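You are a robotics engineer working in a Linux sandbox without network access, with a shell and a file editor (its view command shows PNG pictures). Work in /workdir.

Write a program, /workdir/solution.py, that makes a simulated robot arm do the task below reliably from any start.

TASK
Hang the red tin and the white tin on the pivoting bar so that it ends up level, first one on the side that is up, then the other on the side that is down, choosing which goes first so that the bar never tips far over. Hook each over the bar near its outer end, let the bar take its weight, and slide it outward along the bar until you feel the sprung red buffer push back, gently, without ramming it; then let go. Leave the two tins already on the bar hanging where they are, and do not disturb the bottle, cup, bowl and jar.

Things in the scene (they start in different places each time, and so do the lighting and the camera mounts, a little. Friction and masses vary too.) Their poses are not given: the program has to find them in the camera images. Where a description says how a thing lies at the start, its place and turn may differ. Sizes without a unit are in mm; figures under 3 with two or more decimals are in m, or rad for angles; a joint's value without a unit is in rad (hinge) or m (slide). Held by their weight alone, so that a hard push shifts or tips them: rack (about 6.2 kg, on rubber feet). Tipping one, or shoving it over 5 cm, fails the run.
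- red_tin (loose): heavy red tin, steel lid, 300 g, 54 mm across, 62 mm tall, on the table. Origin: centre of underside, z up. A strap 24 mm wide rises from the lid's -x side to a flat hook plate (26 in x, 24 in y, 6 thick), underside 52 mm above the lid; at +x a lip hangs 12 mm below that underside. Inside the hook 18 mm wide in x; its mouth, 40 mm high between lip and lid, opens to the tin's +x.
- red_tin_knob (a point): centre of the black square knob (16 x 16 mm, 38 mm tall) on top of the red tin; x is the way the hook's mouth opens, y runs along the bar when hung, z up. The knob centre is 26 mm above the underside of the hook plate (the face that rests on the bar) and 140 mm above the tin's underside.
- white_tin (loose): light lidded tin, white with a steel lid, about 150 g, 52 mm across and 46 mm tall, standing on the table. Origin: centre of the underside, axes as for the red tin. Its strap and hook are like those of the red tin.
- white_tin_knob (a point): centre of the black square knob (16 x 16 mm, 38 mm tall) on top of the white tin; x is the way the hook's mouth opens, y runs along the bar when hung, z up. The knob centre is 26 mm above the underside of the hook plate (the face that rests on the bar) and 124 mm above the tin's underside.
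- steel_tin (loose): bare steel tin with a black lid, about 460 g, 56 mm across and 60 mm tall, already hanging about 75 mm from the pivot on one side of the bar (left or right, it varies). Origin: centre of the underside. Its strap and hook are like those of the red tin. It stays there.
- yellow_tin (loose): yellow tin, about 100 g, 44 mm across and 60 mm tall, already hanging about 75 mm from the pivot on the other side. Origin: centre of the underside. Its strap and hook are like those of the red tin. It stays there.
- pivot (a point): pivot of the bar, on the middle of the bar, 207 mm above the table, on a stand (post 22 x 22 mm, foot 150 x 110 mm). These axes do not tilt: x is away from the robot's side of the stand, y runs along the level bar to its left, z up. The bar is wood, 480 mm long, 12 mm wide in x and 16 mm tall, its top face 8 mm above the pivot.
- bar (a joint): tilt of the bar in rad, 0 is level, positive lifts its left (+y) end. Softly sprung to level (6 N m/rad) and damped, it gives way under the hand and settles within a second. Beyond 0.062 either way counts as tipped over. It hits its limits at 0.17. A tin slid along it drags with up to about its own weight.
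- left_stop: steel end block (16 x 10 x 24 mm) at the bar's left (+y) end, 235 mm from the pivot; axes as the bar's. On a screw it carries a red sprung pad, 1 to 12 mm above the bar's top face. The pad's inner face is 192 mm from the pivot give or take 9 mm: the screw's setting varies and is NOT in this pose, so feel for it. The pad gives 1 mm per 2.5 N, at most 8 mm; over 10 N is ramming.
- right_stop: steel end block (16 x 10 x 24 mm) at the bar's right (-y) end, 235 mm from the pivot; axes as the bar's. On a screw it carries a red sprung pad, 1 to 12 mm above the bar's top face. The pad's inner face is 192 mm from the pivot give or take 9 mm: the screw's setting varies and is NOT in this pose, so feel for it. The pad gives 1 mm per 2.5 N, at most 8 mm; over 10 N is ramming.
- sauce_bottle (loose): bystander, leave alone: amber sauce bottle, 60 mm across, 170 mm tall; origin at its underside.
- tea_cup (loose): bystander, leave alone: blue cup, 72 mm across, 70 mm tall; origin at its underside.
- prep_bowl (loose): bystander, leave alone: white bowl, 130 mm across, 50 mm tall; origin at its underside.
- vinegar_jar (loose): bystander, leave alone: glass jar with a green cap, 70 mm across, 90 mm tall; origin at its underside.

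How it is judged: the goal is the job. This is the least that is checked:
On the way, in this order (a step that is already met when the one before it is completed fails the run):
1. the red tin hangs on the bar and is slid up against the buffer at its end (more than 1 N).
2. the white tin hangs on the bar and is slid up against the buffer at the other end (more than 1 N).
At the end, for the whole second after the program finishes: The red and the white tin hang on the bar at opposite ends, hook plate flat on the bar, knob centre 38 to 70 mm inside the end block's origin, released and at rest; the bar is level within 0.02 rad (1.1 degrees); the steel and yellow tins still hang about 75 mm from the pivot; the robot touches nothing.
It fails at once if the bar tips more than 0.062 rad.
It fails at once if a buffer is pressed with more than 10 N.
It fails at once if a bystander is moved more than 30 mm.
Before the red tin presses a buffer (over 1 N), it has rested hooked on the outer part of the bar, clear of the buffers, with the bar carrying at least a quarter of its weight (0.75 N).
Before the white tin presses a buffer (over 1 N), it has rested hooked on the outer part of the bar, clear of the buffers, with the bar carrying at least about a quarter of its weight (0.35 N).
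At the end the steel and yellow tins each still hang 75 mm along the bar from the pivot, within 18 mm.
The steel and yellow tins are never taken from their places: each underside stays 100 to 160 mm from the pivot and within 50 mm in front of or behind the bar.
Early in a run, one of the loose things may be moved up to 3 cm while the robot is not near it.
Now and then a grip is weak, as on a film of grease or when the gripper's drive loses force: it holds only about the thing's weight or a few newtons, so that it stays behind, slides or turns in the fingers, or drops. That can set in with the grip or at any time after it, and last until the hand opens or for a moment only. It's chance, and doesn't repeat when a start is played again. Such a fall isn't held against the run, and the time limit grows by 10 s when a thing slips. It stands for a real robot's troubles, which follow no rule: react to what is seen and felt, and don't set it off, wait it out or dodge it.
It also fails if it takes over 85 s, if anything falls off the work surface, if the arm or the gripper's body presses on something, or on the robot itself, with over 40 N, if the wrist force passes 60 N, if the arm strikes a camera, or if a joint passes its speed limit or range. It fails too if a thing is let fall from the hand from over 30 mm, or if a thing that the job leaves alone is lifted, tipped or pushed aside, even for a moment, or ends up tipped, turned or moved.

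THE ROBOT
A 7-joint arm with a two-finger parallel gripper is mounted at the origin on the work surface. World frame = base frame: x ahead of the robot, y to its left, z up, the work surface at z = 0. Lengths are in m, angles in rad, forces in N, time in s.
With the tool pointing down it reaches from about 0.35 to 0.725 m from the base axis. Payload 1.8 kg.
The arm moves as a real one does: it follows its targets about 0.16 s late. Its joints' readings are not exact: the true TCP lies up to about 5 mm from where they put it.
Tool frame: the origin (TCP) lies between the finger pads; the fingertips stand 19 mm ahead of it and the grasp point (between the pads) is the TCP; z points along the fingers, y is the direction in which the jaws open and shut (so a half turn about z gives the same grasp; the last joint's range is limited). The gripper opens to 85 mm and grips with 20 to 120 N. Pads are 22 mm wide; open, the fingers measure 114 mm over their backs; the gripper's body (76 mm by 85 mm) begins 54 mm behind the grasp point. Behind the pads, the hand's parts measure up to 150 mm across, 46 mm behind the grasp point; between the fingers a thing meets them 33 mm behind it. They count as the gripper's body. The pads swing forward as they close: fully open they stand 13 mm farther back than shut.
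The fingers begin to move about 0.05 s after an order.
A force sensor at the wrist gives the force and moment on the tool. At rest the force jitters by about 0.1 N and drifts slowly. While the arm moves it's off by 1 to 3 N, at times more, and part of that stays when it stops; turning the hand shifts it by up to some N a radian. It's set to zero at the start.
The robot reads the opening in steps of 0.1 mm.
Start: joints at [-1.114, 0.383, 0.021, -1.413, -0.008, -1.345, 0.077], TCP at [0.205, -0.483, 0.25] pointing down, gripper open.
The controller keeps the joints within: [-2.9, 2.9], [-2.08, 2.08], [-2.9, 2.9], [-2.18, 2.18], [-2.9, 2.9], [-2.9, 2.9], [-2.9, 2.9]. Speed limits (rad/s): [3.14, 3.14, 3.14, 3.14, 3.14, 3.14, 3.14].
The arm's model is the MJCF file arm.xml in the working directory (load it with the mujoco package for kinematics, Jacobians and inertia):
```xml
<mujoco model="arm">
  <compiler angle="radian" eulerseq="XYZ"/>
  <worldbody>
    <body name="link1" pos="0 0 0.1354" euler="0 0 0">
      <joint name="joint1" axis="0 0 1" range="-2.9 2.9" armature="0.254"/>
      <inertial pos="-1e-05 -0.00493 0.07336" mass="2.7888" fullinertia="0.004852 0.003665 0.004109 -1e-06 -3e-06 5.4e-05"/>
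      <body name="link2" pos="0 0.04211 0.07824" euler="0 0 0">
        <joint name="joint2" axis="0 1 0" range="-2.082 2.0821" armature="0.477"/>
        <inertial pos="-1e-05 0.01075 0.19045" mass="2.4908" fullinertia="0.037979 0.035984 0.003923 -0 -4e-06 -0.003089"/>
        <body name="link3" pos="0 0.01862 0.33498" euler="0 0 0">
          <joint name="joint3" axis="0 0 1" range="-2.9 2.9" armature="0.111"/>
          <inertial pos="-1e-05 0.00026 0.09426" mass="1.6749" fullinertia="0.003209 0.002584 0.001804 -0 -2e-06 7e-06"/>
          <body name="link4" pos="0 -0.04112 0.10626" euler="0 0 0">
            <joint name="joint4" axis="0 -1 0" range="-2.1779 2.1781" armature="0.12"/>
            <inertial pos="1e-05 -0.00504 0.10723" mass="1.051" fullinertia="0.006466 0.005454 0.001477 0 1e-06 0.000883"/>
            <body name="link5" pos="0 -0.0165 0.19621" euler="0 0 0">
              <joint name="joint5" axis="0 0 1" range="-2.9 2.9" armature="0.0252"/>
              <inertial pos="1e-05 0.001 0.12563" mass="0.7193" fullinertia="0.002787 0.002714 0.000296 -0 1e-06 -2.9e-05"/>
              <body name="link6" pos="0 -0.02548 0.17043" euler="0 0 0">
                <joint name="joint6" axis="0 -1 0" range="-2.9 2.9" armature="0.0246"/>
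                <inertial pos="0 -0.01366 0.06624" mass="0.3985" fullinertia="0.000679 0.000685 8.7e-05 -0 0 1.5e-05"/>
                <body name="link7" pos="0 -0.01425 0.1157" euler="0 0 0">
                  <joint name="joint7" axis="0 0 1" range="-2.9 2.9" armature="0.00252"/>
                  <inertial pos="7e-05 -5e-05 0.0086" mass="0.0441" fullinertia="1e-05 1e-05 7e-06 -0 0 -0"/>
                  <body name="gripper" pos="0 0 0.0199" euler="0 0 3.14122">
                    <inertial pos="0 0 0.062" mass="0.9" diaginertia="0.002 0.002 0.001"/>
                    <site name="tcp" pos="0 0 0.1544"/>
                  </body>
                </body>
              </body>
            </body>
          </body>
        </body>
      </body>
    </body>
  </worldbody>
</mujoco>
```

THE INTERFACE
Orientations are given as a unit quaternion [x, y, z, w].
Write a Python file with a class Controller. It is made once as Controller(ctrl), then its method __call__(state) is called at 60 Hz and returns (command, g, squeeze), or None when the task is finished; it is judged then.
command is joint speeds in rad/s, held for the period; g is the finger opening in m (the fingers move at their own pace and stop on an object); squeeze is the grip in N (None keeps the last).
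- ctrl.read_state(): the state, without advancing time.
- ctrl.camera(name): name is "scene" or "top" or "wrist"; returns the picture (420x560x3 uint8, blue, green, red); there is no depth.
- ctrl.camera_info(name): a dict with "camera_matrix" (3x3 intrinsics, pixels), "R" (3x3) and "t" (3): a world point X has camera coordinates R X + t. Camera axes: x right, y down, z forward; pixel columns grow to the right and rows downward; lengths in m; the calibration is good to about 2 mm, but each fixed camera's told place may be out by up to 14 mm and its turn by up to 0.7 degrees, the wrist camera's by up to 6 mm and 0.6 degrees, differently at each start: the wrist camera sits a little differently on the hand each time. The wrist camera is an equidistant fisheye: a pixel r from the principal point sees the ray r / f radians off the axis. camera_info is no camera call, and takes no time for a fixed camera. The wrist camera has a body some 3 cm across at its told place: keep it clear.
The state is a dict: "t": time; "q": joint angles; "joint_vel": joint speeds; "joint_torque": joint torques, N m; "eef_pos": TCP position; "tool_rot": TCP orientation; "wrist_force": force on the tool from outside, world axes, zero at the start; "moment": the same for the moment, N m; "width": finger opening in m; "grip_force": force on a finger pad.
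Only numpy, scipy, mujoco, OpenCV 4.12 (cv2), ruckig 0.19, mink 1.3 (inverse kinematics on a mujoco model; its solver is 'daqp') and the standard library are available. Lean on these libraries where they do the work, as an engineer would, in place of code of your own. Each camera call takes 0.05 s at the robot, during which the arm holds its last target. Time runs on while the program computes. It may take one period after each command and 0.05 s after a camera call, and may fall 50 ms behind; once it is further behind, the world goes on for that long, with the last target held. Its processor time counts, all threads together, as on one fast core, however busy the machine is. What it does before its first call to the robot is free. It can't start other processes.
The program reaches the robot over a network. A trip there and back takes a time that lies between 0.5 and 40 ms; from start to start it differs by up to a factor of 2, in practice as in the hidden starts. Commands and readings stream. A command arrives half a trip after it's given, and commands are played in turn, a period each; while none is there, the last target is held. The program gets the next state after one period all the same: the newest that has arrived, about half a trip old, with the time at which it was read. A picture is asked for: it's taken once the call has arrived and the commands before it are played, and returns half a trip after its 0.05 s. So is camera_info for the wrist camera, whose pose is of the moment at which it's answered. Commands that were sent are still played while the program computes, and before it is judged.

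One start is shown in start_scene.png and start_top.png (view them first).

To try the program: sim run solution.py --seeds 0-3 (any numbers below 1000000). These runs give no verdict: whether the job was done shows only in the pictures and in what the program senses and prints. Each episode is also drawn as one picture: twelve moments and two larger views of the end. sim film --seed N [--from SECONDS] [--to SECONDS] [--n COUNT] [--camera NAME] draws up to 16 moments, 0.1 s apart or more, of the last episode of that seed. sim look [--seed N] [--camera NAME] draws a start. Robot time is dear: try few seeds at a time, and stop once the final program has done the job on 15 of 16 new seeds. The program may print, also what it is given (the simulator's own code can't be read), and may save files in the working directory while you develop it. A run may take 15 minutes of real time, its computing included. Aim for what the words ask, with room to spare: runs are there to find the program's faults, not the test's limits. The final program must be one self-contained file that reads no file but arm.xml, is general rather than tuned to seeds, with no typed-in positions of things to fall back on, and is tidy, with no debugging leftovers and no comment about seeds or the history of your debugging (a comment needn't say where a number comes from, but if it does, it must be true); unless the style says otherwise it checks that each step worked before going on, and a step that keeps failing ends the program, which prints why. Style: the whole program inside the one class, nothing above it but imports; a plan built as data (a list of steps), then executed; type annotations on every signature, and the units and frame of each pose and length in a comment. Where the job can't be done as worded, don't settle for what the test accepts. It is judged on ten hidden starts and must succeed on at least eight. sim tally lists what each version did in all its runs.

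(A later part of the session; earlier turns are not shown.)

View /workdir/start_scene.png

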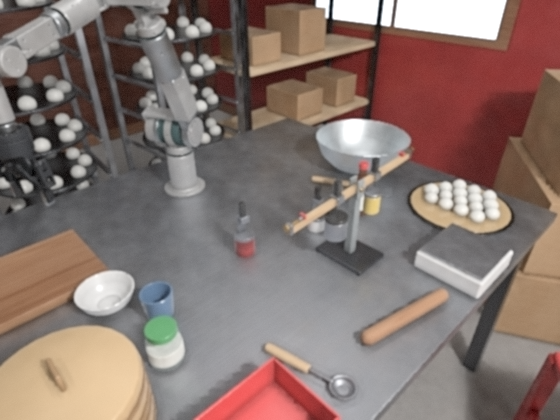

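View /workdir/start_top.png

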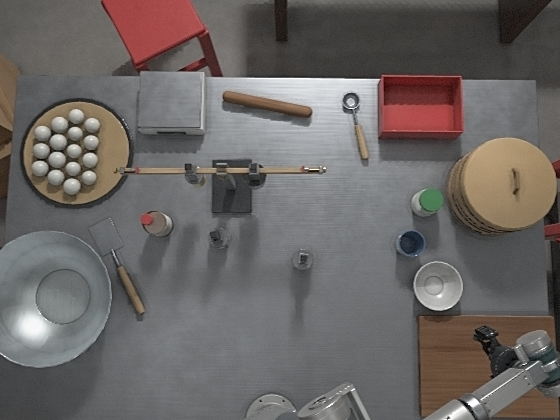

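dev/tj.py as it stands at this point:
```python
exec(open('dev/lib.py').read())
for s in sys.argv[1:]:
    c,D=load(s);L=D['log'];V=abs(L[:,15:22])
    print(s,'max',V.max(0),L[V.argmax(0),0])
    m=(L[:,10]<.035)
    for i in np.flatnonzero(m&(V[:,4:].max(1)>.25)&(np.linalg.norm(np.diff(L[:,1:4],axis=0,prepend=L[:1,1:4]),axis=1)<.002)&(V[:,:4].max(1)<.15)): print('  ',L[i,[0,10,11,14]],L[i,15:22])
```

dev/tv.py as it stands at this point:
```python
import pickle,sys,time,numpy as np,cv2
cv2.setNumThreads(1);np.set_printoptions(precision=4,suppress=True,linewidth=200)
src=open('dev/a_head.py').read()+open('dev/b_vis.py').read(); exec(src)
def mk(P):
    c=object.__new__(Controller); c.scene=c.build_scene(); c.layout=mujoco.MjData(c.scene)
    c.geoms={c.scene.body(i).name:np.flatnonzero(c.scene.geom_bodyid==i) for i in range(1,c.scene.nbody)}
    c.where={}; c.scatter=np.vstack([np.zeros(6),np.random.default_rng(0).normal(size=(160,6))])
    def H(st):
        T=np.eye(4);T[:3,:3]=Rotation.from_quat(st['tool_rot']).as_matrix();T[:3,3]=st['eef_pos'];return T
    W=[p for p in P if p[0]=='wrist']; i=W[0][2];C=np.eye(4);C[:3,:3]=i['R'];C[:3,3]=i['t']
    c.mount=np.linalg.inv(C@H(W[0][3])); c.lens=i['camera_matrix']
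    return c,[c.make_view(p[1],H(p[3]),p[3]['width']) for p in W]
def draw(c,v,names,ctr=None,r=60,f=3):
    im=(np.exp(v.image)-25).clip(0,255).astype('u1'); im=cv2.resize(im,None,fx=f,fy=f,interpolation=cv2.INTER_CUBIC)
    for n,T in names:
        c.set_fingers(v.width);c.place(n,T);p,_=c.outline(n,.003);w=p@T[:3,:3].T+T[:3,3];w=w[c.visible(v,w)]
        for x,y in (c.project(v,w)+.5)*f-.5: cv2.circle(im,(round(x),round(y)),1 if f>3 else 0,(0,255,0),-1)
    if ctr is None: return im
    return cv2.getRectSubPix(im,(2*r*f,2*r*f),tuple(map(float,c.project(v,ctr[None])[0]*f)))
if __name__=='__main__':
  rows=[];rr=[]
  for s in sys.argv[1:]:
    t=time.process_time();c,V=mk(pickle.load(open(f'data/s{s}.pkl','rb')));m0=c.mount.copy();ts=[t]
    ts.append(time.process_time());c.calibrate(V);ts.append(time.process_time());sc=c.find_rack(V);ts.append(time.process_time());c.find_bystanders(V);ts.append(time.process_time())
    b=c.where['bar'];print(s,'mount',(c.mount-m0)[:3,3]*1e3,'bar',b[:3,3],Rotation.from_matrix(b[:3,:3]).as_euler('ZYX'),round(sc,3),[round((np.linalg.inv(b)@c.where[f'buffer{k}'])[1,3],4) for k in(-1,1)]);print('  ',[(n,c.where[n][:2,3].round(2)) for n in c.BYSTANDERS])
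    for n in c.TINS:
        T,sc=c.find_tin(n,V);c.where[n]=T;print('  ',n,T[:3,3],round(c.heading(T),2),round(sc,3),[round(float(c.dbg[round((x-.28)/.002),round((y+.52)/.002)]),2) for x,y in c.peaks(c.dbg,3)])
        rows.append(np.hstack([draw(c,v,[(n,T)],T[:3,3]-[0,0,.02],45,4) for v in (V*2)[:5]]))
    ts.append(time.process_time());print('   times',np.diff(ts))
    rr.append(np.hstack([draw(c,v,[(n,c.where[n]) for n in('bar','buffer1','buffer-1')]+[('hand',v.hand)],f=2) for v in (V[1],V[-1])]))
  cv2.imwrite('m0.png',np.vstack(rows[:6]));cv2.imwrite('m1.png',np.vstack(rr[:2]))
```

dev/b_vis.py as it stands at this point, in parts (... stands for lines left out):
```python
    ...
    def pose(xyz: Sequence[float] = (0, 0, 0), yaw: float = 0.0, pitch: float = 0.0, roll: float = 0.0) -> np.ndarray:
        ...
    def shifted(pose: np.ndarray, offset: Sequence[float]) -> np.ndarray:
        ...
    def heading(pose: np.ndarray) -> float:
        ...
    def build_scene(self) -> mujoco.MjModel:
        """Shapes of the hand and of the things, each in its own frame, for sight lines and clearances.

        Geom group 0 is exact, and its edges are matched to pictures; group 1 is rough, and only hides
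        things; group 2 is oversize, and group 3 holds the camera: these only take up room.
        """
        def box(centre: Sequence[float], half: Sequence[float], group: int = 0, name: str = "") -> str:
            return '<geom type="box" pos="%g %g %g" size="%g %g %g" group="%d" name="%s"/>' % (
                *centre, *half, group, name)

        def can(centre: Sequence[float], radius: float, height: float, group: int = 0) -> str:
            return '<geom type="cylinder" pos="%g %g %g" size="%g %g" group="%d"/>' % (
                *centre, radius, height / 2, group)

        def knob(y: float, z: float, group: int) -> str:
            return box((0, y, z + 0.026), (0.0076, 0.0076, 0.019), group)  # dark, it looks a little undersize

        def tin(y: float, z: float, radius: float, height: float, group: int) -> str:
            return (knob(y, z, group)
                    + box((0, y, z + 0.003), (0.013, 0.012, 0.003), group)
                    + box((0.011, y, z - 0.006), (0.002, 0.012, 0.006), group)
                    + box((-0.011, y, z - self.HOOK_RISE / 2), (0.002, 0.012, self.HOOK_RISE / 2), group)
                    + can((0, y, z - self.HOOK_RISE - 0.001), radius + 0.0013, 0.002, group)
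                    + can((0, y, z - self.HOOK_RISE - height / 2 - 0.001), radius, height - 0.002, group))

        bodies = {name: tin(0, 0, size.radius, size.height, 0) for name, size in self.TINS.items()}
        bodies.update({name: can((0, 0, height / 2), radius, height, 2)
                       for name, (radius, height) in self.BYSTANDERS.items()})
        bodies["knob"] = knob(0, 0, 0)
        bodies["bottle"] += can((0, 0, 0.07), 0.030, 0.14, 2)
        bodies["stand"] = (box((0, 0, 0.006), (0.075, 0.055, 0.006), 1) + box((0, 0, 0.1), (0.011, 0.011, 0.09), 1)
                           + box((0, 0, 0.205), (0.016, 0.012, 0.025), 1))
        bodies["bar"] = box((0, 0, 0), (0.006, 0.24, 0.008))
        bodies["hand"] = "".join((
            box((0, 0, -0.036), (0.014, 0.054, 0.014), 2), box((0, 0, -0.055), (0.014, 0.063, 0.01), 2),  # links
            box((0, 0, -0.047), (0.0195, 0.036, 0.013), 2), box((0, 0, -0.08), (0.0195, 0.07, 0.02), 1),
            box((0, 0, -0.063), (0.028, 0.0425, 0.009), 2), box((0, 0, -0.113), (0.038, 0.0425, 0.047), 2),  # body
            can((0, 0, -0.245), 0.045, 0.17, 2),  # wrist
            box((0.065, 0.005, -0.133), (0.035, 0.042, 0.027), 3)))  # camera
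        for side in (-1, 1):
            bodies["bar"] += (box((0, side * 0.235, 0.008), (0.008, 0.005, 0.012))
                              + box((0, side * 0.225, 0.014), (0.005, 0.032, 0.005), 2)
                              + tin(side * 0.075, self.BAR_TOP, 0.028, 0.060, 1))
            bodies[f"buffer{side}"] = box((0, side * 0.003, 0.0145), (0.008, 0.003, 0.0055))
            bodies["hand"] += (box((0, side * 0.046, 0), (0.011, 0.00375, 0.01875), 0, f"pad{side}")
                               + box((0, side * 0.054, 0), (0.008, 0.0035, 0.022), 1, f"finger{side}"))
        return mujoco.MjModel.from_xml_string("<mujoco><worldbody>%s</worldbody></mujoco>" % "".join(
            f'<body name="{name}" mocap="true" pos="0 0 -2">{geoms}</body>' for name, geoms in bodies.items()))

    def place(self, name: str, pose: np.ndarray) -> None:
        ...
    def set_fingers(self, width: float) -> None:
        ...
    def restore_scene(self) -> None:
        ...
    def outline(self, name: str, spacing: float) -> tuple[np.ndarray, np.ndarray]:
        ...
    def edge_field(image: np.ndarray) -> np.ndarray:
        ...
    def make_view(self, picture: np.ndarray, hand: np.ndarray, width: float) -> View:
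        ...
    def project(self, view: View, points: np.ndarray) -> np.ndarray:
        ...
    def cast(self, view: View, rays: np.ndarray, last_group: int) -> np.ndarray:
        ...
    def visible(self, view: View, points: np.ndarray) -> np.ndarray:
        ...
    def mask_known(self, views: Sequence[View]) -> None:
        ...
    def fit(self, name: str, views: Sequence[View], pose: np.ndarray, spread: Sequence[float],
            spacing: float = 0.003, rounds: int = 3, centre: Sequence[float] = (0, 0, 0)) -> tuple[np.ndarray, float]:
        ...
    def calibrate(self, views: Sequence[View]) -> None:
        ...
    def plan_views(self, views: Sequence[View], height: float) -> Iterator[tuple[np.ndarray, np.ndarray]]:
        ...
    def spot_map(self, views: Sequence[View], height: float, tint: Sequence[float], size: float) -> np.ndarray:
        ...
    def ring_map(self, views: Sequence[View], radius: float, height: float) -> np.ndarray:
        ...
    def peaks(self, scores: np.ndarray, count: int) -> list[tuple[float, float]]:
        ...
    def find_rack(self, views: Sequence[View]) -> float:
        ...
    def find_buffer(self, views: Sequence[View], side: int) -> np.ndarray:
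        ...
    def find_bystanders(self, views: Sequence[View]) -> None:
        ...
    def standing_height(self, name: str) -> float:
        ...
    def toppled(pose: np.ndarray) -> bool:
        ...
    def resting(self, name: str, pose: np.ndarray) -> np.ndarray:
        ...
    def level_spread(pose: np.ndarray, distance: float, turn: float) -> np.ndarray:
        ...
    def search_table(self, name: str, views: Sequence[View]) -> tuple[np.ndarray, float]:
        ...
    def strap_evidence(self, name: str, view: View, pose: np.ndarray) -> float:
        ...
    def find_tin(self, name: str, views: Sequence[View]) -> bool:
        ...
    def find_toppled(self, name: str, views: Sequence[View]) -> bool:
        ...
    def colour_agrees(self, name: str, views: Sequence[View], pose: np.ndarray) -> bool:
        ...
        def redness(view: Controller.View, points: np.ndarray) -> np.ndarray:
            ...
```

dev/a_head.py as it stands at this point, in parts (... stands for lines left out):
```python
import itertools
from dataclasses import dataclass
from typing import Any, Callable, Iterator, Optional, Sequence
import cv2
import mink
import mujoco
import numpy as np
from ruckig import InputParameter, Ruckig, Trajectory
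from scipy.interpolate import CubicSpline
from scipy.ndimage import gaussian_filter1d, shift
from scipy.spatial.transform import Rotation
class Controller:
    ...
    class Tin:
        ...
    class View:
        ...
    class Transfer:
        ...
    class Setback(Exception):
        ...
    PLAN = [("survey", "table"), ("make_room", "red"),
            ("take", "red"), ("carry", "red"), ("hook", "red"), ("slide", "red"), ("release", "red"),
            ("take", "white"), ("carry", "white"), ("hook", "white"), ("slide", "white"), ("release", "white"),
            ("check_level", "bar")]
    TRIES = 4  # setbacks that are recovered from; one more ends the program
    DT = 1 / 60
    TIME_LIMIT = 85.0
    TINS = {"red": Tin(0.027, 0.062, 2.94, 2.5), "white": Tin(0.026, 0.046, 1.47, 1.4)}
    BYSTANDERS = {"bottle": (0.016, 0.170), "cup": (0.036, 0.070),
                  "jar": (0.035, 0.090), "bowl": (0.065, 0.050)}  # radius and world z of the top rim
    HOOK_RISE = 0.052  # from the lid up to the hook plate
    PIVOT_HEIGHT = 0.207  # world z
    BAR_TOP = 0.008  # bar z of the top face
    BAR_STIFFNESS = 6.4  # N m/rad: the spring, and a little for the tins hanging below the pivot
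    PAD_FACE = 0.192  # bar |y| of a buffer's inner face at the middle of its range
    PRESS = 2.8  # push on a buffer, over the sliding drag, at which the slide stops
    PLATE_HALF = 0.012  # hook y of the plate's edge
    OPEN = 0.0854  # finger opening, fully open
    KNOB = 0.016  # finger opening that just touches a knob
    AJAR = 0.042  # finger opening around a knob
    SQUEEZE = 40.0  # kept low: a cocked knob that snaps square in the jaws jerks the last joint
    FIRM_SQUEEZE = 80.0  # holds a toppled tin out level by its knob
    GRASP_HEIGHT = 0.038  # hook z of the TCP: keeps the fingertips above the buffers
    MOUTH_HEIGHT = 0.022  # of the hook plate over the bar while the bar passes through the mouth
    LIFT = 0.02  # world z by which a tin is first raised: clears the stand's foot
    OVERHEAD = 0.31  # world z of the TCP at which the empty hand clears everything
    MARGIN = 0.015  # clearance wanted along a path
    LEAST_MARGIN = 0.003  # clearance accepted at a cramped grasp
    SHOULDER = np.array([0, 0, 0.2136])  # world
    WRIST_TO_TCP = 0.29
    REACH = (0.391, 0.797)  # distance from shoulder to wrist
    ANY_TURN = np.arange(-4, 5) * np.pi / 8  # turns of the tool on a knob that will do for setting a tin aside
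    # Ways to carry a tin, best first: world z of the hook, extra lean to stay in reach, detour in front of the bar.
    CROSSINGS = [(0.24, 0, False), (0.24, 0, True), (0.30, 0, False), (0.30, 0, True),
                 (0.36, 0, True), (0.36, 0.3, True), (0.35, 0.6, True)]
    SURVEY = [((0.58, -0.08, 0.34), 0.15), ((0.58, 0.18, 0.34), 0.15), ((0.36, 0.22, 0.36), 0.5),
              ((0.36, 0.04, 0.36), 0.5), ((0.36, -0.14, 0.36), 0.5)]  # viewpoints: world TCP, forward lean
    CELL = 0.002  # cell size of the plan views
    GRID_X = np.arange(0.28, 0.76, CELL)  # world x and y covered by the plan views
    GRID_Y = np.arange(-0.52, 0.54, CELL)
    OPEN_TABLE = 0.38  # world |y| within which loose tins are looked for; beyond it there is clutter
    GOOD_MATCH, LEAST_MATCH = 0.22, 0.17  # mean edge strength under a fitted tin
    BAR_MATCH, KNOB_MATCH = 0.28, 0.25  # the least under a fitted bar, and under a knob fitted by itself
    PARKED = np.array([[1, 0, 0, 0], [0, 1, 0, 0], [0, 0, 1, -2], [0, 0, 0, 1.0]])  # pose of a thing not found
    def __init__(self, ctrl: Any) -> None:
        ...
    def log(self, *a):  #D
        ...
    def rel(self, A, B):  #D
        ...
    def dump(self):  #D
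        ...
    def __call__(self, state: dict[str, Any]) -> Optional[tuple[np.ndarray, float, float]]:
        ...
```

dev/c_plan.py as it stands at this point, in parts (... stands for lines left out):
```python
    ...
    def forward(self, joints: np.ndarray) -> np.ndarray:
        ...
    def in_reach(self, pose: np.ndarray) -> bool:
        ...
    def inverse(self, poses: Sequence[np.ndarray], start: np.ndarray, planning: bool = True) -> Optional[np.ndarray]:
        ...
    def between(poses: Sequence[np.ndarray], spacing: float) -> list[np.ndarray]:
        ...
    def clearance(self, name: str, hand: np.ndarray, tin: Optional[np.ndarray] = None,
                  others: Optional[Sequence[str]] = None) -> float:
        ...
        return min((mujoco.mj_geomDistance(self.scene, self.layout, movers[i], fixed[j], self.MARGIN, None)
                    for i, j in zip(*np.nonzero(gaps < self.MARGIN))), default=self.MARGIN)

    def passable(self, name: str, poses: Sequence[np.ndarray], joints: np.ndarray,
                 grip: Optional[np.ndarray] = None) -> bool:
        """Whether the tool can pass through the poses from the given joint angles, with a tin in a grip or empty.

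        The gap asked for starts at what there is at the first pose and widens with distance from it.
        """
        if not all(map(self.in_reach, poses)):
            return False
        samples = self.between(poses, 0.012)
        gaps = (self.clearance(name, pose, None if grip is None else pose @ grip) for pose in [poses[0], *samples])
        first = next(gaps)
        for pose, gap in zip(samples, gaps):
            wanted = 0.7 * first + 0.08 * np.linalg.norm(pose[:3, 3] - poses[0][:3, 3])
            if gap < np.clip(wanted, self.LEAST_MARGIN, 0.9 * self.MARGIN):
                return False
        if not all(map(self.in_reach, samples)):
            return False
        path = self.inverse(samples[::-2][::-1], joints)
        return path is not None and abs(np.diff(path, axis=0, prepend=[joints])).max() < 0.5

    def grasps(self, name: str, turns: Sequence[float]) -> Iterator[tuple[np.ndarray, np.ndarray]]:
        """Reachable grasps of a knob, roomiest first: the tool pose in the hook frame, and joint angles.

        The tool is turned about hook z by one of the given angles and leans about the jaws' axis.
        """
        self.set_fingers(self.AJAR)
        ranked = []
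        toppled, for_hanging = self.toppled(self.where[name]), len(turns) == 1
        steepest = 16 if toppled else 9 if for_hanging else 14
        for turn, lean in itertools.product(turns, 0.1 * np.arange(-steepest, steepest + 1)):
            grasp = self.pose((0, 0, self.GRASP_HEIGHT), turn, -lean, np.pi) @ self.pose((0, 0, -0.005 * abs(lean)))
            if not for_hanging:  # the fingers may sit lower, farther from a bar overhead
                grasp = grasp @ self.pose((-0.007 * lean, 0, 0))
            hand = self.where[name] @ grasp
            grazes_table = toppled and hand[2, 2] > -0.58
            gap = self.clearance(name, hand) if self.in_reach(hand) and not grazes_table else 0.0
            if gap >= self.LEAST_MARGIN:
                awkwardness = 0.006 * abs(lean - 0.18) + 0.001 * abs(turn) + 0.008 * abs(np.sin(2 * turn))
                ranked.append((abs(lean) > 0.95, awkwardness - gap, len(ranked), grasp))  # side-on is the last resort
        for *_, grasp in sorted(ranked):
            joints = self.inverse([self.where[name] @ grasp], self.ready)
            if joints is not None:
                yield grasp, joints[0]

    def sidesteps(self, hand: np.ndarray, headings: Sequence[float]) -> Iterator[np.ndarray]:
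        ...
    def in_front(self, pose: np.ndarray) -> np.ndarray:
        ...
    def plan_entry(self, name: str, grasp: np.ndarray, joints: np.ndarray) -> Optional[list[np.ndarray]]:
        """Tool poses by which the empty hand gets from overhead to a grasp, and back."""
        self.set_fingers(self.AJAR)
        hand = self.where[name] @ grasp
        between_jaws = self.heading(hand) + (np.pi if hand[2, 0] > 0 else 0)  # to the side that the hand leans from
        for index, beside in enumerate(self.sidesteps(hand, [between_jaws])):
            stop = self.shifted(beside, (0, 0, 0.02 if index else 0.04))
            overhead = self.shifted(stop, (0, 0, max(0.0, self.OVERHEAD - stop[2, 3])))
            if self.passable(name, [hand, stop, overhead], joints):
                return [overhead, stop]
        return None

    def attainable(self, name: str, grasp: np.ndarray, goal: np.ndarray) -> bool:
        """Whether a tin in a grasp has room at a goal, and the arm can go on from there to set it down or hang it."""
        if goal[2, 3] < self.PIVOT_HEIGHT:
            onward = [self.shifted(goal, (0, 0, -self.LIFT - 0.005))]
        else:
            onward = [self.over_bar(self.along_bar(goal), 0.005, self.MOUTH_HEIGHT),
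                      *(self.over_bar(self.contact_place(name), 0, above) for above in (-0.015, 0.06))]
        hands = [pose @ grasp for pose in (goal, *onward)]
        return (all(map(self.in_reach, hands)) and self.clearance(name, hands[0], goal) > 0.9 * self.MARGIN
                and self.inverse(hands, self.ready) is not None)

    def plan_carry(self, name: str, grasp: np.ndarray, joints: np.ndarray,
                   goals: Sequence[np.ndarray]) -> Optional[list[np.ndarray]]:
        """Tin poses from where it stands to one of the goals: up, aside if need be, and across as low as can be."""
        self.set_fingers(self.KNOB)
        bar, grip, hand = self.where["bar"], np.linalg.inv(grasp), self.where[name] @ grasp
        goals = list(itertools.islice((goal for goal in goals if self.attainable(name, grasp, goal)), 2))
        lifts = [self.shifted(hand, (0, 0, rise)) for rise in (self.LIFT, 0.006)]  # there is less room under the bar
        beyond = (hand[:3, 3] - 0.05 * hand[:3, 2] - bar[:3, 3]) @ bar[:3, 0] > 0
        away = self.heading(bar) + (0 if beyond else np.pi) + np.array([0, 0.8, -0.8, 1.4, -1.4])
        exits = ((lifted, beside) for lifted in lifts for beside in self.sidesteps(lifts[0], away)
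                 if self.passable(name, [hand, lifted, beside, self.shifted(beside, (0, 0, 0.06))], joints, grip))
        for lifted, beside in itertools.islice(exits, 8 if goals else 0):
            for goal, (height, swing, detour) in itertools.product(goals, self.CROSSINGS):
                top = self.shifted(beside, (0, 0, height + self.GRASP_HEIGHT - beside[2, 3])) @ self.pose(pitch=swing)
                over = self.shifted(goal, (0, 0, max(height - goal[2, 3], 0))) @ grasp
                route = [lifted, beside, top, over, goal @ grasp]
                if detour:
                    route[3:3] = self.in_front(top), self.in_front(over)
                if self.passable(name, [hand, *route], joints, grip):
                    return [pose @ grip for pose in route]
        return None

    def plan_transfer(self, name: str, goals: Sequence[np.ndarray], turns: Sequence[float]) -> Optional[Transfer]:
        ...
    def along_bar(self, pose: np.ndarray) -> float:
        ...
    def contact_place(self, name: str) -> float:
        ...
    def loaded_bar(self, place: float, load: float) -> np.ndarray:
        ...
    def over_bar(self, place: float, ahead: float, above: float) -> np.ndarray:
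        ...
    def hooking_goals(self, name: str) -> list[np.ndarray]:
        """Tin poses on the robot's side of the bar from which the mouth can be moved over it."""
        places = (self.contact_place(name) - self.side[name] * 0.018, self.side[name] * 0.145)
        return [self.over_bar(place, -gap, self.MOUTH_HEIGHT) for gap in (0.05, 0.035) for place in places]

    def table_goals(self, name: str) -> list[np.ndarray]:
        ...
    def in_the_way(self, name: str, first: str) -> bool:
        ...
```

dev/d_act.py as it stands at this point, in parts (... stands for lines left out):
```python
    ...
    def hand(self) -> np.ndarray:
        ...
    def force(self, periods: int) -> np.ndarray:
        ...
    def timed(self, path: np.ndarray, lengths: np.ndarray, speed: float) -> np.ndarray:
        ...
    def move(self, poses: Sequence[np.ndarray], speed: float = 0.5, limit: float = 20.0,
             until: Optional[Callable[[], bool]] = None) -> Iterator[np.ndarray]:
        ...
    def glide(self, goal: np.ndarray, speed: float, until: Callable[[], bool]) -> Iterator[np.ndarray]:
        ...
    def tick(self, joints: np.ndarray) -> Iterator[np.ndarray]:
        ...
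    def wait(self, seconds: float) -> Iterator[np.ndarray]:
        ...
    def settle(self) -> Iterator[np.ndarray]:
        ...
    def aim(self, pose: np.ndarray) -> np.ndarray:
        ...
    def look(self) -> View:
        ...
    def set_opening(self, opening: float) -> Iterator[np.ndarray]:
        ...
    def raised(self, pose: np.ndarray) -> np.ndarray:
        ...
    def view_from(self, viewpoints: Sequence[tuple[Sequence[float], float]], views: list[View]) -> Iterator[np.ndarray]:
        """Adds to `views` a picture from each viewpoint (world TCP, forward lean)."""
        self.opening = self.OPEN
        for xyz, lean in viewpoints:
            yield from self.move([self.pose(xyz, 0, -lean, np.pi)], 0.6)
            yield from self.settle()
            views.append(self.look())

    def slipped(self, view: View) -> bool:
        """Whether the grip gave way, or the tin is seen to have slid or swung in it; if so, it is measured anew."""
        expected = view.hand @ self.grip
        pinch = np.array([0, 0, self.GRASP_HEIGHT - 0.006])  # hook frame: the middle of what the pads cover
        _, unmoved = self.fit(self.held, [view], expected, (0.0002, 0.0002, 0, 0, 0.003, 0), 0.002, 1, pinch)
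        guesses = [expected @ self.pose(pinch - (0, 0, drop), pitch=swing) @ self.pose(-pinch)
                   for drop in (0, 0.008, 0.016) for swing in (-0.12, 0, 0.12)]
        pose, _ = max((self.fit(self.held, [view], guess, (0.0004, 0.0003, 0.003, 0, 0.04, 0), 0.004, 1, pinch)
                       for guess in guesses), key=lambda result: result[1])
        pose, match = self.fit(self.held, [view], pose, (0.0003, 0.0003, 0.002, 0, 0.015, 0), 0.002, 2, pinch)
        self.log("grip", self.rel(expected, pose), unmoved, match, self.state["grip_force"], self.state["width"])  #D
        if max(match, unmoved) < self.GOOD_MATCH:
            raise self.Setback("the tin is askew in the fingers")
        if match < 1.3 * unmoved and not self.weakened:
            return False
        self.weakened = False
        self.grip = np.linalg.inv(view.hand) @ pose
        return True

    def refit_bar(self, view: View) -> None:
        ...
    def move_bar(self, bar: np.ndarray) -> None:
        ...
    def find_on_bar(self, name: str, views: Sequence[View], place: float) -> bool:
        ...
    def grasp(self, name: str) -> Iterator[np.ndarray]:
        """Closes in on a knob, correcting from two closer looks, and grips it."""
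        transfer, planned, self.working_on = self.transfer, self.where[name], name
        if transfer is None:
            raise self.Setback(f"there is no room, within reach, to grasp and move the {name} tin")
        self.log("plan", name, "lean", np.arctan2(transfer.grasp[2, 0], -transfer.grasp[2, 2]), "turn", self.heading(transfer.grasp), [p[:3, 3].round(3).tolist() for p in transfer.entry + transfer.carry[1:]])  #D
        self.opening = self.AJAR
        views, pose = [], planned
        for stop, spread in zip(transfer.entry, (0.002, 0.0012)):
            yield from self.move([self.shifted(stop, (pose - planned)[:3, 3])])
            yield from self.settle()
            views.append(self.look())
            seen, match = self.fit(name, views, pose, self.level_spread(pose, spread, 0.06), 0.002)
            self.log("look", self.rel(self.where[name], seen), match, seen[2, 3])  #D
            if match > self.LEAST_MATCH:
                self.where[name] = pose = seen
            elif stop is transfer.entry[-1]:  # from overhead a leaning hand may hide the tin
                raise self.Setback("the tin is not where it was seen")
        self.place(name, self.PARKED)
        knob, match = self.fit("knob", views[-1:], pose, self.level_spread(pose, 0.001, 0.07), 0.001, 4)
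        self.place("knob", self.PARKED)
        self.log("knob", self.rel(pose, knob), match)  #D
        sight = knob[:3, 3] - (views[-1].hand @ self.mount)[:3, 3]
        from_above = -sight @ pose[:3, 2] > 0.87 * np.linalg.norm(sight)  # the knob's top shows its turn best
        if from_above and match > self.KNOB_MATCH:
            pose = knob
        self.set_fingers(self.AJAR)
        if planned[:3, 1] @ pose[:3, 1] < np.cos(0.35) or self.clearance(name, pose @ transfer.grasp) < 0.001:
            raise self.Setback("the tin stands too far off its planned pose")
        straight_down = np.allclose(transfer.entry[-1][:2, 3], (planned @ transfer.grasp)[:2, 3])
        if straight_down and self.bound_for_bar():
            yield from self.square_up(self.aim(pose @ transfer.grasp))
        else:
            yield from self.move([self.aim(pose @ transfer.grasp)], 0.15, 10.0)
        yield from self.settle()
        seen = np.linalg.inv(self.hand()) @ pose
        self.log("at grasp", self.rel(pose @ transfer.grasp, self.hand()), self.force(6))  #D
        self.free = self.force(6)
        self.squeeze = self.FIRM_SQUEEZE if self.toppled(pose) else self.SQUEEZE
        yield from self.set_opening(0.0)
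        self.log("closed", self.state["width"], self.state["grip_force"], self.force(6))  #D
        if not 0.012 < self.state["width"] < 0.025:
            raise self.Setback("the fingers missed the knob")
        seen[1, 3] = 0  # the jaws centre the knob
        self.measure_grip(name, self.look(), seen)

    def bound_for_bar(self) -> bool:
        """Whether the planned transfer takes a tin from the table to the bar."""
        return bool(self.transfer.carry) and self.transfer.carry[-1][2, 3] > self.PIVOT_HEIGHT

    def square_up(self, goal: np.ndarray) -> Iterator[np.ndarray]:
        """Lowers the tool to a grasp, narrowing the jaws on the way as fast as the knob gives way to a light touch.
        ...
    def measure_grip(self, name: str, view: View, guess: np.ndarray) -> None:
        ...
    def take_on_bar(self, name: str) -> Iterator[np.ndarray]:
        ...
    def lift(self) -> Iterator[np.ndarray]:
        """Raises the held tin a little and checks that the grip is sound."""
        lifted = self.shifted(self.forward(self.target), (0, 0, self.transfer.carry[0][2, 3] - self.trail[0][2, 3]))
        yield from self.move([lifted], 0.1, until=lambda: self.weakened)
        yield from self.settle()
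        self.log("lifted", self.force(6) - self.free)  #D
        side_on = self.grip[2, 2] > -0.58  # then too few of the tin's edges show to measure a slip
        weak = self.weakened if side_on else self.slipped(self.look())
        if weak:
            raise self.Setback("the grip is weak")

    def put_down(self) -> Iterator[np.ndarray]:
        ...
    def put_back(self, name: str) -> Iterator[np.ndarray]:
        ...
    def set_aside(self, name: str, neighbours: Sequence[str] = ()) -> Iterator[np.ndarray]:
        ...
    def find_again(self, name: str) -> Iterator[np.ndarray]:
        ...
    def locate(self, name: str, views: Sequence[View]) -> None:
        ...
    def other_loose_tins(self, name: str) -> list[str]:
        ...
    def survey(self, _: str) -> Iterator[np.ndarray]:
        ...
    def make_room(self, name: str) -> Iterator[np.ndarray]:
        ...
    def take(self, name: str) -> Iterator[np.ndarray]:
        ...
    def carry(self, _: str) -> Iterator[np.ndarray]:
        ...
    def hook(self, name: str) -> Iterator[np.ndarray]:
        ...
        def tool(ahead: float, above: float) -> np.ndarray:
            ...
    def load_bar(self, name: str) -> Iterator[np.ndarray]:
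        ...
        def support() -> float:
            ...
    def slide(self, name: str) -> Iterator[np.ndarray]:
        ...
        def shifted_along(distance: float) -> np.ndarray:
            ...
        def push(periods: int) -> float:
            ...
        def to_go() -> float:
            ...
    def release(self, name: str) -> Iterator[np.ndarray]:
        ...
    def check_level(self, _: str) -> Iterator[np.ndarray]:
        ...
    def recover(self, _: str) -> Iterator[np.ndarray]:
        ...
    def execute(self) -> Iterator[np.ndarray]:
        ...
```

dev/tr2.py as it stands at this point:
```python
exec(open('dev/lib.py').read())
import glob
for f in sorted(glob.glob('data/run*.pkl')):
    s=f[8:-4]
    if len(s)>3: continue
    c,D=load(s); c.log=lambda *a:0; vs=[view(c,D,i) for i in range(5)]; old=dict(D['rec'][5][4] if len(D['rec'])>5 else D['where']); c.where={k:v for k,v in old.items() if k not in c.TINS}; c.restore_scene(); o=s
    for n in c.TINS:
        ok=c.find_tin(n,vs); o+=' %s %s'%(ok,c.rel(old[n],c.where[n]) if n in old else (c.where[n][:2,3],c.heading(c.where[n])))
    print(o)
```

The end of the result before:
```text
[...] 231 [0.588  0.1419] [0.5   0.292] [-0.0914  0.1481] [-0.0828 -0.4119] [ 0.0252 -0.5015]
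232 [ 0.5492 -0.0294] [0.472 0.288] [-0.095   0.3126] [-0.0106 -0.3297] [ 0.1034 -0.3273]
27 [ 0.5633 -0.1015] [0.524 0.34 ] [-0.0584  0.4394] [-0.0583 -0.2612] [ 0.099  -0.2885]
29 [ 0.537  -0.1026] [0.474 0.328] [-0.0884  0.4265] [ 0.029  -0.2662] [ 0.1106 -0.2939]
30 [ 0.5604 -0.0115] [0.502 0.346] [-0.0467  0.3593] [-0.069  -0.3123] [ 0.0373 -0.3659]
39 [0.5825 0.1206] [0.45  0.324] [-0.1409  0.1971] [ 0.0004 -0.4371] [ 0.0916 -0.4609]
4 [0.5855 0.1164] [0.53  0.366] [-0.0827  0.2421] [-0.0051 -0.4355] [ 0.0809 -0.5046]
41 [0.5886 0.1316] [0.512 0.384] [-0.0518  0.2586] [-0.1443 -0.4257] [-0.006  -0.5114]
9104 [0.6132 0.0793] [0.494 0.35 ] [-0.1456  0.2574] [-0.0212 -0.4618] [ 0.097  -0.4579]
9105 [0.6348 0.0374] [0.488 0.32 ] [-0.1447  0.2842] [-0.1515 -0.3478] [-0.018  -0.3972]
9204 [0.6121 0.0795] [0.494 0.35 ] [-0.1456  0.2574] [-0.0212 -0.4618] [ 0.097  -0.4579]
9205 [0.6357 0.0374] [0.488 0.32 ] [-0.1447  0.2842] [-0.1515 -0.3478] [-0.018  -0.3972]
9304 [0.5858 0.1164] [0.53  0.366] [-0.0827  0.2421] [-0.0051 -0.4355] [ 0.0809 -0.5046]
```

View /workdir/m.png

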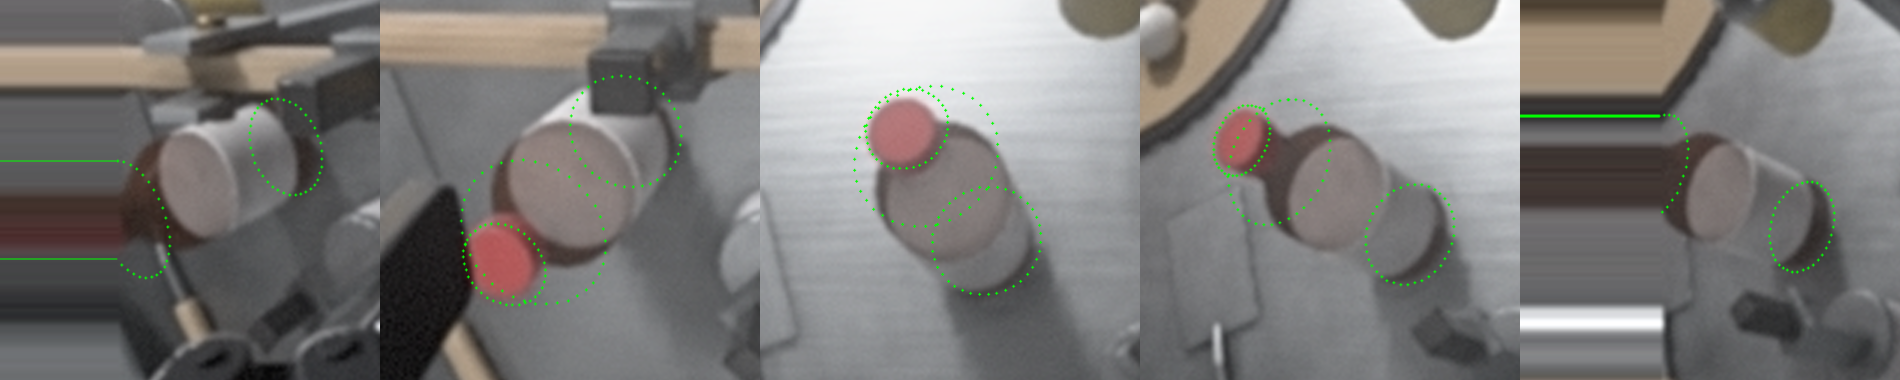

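```bash
cd /workdir; cat > dev/tb.py <<'P'
exec(open('dev/lib.py').read())
ims=[]
for s,i in ((231,3),(232,3),(41,3),(102,3),(231,1)):
    c,D=load(s); v=view(c,D,i); B=D['rec'][5][4]['bottle']; im=draw(c,v,[],None,f=4,gain=1.6)
    a=np.linspace(0,6.28,50)
    for r,z,col in ((.03,.10,(255,0,0)),(.03,.12,(0,255,0)),(.023,.135,(0,255,255)),(.016,.17,(0,0,255))):
        for x,y in (c.project(v,B[:3,3]+np.c_[r*np.cos(a),r*np.sin(a),z+0*a])+.5)*4-.5: cv2.circle(im,(round(x),round(y)),1,col,-1)
    ims.append(cv2.getRectSubPix(im,(380,380),tuple((c.project(v,B[None,:3,3]+(0,0,.11))[0]*4).clip(0,2239))))
cv2.imwrite('m.png',np.hstack(ims))
P
python dev/tb.py
```

View /workdir/m.png

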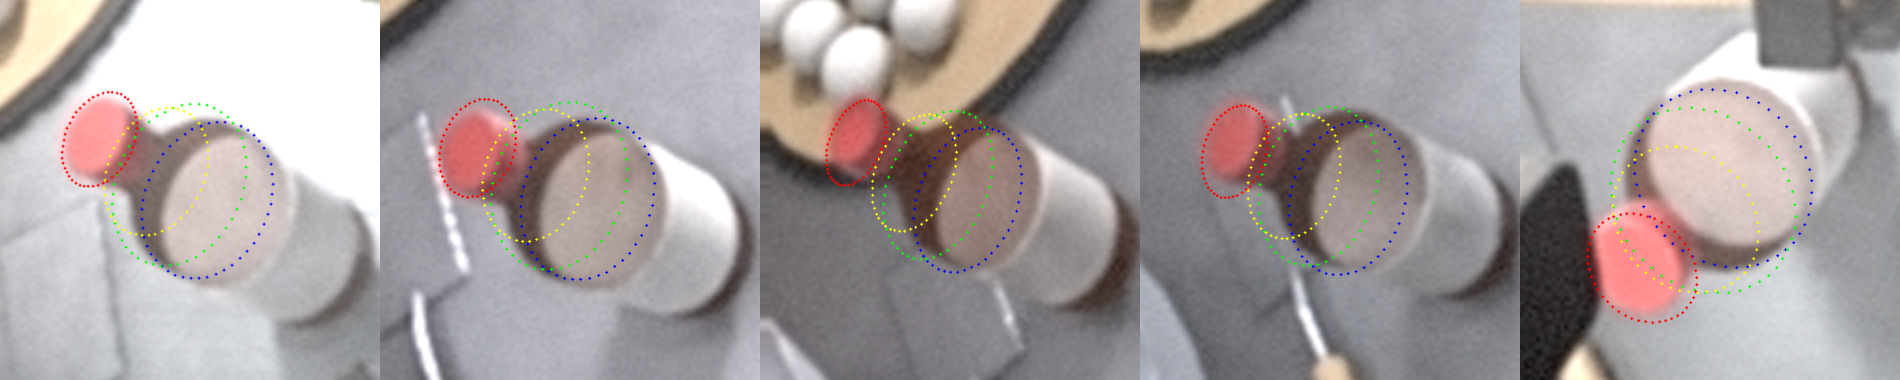

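```bash
cd /workdir; python - <<'P'
exec(open('dev/ed.py').read())
edit('dev/b_vis.py',[('can((0, 0, 0.07), 0.030, 0.14, 2)','can((0, 0, 0.059), 0.030, 0.118, 2) + can((0, 0, 0.125), 0.021, 0.02, 2)')])
edit('dev/a_head.py',[("    LEAST_MARGIN = 0.003 ","    TIGHT_MARGIN = 0.006  # clearance accepted in the last descent of a carry\n    LEAST_MARGIN = 0.003 ")])
edit('dev/c_plan.py',[
('''                 grip: Optional[np.ndarray] = None) -> bool:
''','''                 grip: Optional[np.ndarray] = None, tight_end: bool = False) -> bool:
'''),
('''widens with distance from it.
''','''widens with distance from it;
        with a tight end, less will do on the last leg.
'''),
('''        for pose, gap in zip(samples, gaps):
            wanted = 0.7 * first + 0.08 * np.linalg.norm(pose[:3, 3] - poses[0][:3, 3])
            if gap < np.clip(wanted, self.LEAST_MARGIN, 0.9 * self.MARGIN):
''','''        margins = np.full(len(samples), 0.9 * self.MARGIN)
        if tight_end:
            margins[-len(self.between(poses[-2:], 0.012)):] = self.TIGHT_MARGIN
        for pose, gap, margin in zip(samples, gaps, margins):
            wanted = 0.7 * first + 0.08 * np.linalg.norm(pose[:3, 3] - poses[0][:3, 3])
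            if gap < np.clip(wanted, self.LEAST_MARGIN, margin):
'''),
('''        """Whether a tin in a grasp has room at a goal, and the arm can go on from there to set it down or hang it."""''',
'''        """Whether the arm can go on from a goal to set a tin down or hang it, keeping clear of the bystanders."""'''),
('''        return (all(map(self.in_reach, hands)) and self.clearance(name, hands[0], goal) > 0.9 * self.MARGIN
                and self.inverse(hands, self.ready) is not None)
''','''        gaps = (self.clearance(name, pose @ grasp, pose, list(self.BYSTANDERS)) for pose in onward)
        return (all(map(self.in_reach, hands)) and min(gaps) > self.LEAST_MARGIN
                and self.inverse(hands, self.ready) is not None)

    def shortlist(self, name: str, grasp: np.ndarray, goals: Sequence[np.ndarray]) -> list[np.ndarray]:
        """The first two attainable goals with plenty of room, then the one with most room to come down to it."""
        def room(goal: np.ndarray, rises: Sequence[float] = (0, 0.02, 0.04, 0.06)) -> float:
            poses = (self.shifted(goal, (0, 0, rise)) for rise in rises)
            return min(self.clearance(name, pose @ grasp, pose) for pose in poses)

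        goals = [goal for goal in goals if self.in_reach(goal @ grasp)]
        roomy = (goal for goal in goals if room(goal, (0,)) > 0.9 * self.MARGIN)
        tight = (goal for goal in sorted(goals, key=room, reverse=True) if room(goal) > self.TIGHT_MARGIN)
        return [goal for group, count in ((roomy, 2), (tight, 1))
                for goal in itertools.islice((goal for goal in group if self.attainable(name, grasp, goal)), count)]
'''),
("        goals = list(itertools.islice((goal for goal in goals if self.attainable(name, grasp, goal)), 2))\n","        goals = self.shortlist(name, grasp, goals)\n"),
("if self.passable(name, [hand, *route], joints, grip):","if self.passable(name, [hand, *route], joints, grip, tight_end=True):"),
('''        places = (self.contact_place(name) - self.side[name] * 0.018, self.side[name] * 0.145)
        return [self.over_bar(place, -gap, self.MOUTH_HEIGHT) for gap in (0.05, 0.035) for place in places]
''','''        places = (self.contact_place(name) - self.side[name] * 0.018, self.side[name] * 0.145, self.side[name] * 0.135)
        return [self.over_bar(place, -gap, self.MOUTH_HEIGHT) for gap in (0.05, 0.035, 0.043) for place in places]
''')])
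s=open('dev/d_act.py').read()
a=s.index("        self.set_fingers(self.AJAR)\n        if planned[:3, 1]");b=s.index("        yield from self.settle()\n        seen = np.linalg.inv(self.hand())")
s=s[:a]+'''        goal = self.corrected_grasp(name, planned, pose)
        straight_down = np.allclose(transfer.entry[-1][:2, 3], (planned @ transfer.grasp)[:2, 3])
        if straight_down and self.bound_for_bar():
            yield from self.square_up(self.aim(goal))
            pose = goal @ np.linalg.inv(transfer.grasp)
        else:
            yield from self.move([self.aim(goal)], 0.15, 10.0)
'''+s[b:]
open('dev/d_act.py','w').write(s)
edit('dev/d_act.py',[
('''    def bound_for_bar(self)''','''    def corrected_grasp(self, name: str, planned: np.ndarray, seen: np.ndarray) -> np.ndarray:
        """Tool pose to grasp a tin seen off its planned pose: turned with it, or as far as reach and room allow."""
        self.set_fingers(self.AJAR)
        turn = np.arcsin(np.cross(planned[:3, 1], seen[:3, 1])[2])
        for share in (1, 0.5, 0) if abs(turn) < 0.35 else ():
            goal = self.pose(seen[:3, 3], share * turn) @ self.shifted(planned, -planned[:3, 3]) @ self.transfer.grasp
            route = self.between([self.forward(self.target), self.aim(goal)], 0.025)
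            if self.clearance(name, goal) > 0.001 and self.inverse(route, self.target, planning=False) is not None:
                return goal
        raise self.Setback("the tin stands too far off its planned pose")

    def bound_for_bar(self)'''),
('''        side_on = self.grip[2, 2] > -0.58  # then too few of the tin's edges show to measure a slip
        weak = self.weakened if side_on else self.slipped(self.look())
''','''        weak = self.slipped(self.look()) if self.bound_for_bar() else self.weakened
'''),
("if max(match, unmoved) < self.GOOD_MATCH:","if max(match, unmoved) < self.LEAST_MATCH:")])
P
cat > dev/tall.py <<'P'
exec(open('dev/lib.py').read())
import glob
for f in sorted(glob.glob('data/run*.pkl')):
    s=f[8:-4]
    if len(s)>3 or s=='221': continue
    c,D=load(s); view(c,D,5); up=int(np.sign(c.where['bar'][2,1])); c.side={'red':up,'white':-up}; o=s
    for n in c.TINS:
        t=time.process_time(); r=c.plan_transfer(n,c.hooking_goals(n),(0,)); k='direct'
        if not r: r=c.plan_transfer(n,c.table_goals(n),c.ANY_TURN); k='aside'
        o+=' | %s %s %.2fs'%(n,k if r else 'NONE',time.process_time()-t)
        if r: o+=' lean %.1f turn %.1f z %.2f goal %s'%(np.arctan2(r.grasp[2,0],-r.grasp[2,2]),c.heading(r.grasp),r.carry[-2][2,3],(np.linalg.inv(c.where['stand'])@r.carry[-1])[:2,3].round(3))
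    print(o)
P
python dev/tall.py; sed -n '/    def grasp(self/,/def bound_for_bar/p' dev/d_act.py | grep -v '#D'
```

```text
10 | red direct 0.02s lean 0.2 turn -0.0 z 0.24 goal [-0.05   0.162] | white direct 0.02s lean 0.2 turn -0.0 z 0.24 goal [-0.05  -0.168]
100 | red direct 0.02s lean 0.2 turn -0.0 z 0.25 goal [-0.05  -0.163] | white direct 0.02s lean 0.2 turn -0.0 z 0.24 goal [-0.05   0.166]
101 | red direct 0.02s lean 0.2 turn -0.0 z 0.24 goal [-0.05   0.165] | white direct 0.02s lean 0.2 turn -0.0 z 0.24 goal [-0.05  -0.166]
102 | red direct 0.03s lean 0.4 turn 0.0 z 0.24 goal [-0.05   0.155] | white direct 0.02s lean 0.2 turn -0.0 z 0.24 goal [-0.05  -0.171]
103 | red aside 0.13s lean -0.7 turn 0.4 z 0.36 goal [-0.139 -0.126] | white direct 0.02s lean 0.3 turn 0.0 z 0.24 goal [-0.05   0.161]
104 | red direct 0.02s lean 0.2 turn -0.0 z 0.25 goal [-0.05  -0.156] | white direct 0.03s lean 0.2 turn -0.0 z 0.30 goal [-0.05   0.159]
105 | red direct 0.03s lean 0.2 turn -0.0 z 0.30 goal [-0.05   0.159] | white direct 0.02s lean 0.2 turn -0.0 z 0.24 goal [-0.05  -0.161]
11 | red direct 0.11s lean -0.4 turn 0.0 z 0.36 goal [-0.05  -0.162] | white direct 0.03s lean 0.2 turn -0.0 z 0.24 goal [-0.05   0.169]
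15 | red direct 0.02s lean 0.2 turn -0.0 z 0.24 goal [-0.05  -0.161] | white aside 0.13s lean 0.6 turn 1.6 z 0.30 goal [-0.139 -0.047]
18 | red direct 0.03s lean 0.2 turn -0.0 z 0.30 goal [-0.05  -0.162] | white direct 0.03s lean 0.3 turn 0.0 z 0.24 goal [-0.05   0.169]
19 | red direct 0.02s lean 0.3 turn 0.0 z 0.25 goal [-0.05 -0.16] | white direct 0.02s lean 0.2 turn -0.0 z 0.24 goal [-0.05   0.169]
206 | red aside 0.25s lean 0.5 turn -0.8 z 0.24 goal [-0.134 -0.215] | white direct 0.02s lean 0.2 turn -0.0 z 0.24 goal [-0.05  -0.163]
21 | red direct 0.02s lean 0.2 turn -0.0 z 0.24 goal [-0.05 -0.16] | white direct 0.02s lean 0.2 turn -0.0 z 0.24 goal [-0.05   0.162]
214 | red direct 0.02s lean 0.2 turn -0.0 z 0.24 goal [-0.05   0.155] | white direct 0.02s lean 0.2 turn -0.0 z 0.24 goal [-0.05  -0.153]
231 | red aside 0.10s lean 0.2 turn -0.0 z 0.24 goal [-0.144 -0.195] | white direct 0.02s lean 0.2 turn -0.0 z 0.24 goal [-0.05  -0.163]
232 | red aside 0.11s lean 0.8 turn 1.2 z 0.24 goal [-0.152 -0.129] | white direct 0.02s lean 0.2 turn -0.0 z 0.24 goal [-0.05  0.16]
27 | red aside 0.17s lean -0.5 turn -0.0 z 0.36 goal [-0.184  0.244] | white direct 0.04s lean 0.4 turn 0.0 z 0.24 goal [-0.05  -0.155]
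29 | red direct 0.09s lean -0.6 turn -0.0 z 0.24 goal [-0.05   0.151] | white direct 0.04s lean 0.3 turn 0.0 z 0.24 goal [-0.05  -0.161]
30 | red aside 0.09s lean -0.4 turn -0.4 z 0.36 goal [-0.125 -0.134] | white direct 0.02s lean 0.2 turn -0.0 z 0.24 goal [-0.05   0.157]
39 | red direct 0.03s lean -0.2 turn 0.0 z 0.36 goal [-0.05  -0.167] | white direct 0.02s lean 0.2 turn -0.0 z 0.24 goal [-0.05   0.169]
4 | red direct 0.02s lean 0.2 turn -0.0 z 0.24 goal [-0.05   0.162] | white aside 0.07s lean -0.6 turn -0.4 z 0.36 goal [-0.116 -0.281]
41 | red aside 0.11s lean 0.2 turn -0.0 z 0.24 goal [-0.156 -0.067] | white aside 0.07s lean 0.3 turn 0.4 z 0.24 goal [-0.12  -0.221]
    def grasp(self, name: str) -> Iterator[np.ndarray]:
        """Closes in on a knob, correcting from two closer looks, and grips it."""
        transfer, planned, self.working_on = self.transfer, self.where[name], name
        if transfer is None:
            raise self.Setback(f"there is no room, within reach, to grasp and move the {name} tin")
        self.opening = self.AJAR
        views, pose = [], planned
        for stop, spread in zip(transfer.entry, (0.002, 0.0012)):
            yield from self.move([self.shifted(stop, (pose - planned)[:3, 3])])
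            yield from self.settle()
            views.append(self.look())
            seen, match = self.fit(name, views, pose, self.level_spread(pose, spread, 0.06), 0.002)
            if match > self.LEAST_MATCH:
                self.where[name] = pose = seen
            elif stop is transfer.entry[-1]:  # from overhead a leaning hand may hide the tin
                raise self.Setback("the tin is not where it was seen")
        self.place(name, self.PARKED)
        knob, match = self.fit("knob", views[-1:], pose, self.level_spread(pose, 0.001, 0.07), 0.001, 4)
        self.place("knob", self.PARKED)
        sight = knob[:3, 3] - (views[-1].hand @ self.mount)[:3, 3]
        from_above = -sight @ pose[:3, 2] > 0.87 * np.linalg.norm(sight)  # the knob's top shows its turn best
        if from_above and match > self.KNOB_MATCH:
            pose = knob
        goal = self.corrected_grasp(name, planned, pose)
        straight_down = np.allclose(transfer.entry[-1][:2, 3], (planned @ transfer.grasp)[:2, 3])
        if straight_down and self.bound_for_bar():
            yield from self.square_up(self.aim(goal))
            pose = goal @ np.linalg.inv(transfer.grasp)
        else:
            yield from self.move([self.aim(goal)], 0.15, 10.0)
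        yield from self.settle()
        seen = np.linalg.inv(self.hand()) @ pose
        self.free = self.force(6)
        self.squeeze = self.FIRM_SQUEEZE if self.toppled(pose) else self.SQUEEZE
        yield from self.set_opening(0.0)
        if not 0.012 < self.state["width"] < 0.025:
            raise self.Setback("the fingers missed the knob")
        seen[1, 3] = 0  # the jaws centre the knob
        self.measure_grip(name, self.look(), seen)

    def corrected_grasp(self, name: str, planned: np.ndarray, seen: np.ndarray) -> np.ndarray:
        """Tool pose to grasp a tin seen off its planned pose: turned with it, or as far as reach and room allow."""
        self.set_fingers(self.AJAR)
        turn = np.arcsin(np.cross(planned[:3, 1], seen[:3, 1])[2])
        for share in (1, 0.5, 0) if abs(turn) < 0.35 else ():
            goal = self.pose(seen[:3, 3], share * turn) @ self.shifted(planned, -planned[:3, 3]) @ self.transfer.grasp
            route = self.between([self.forward(self.target), self.aim(goal)], 0.025)
            if self.clearance(name, goal) > 0.001 and self.inverse(route, self.target, planning=False) is not None:
                return goal
        raise self.Setback("the tin stands too far off its planned pose")

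    def bound_for_bar(self) -> bool:
```

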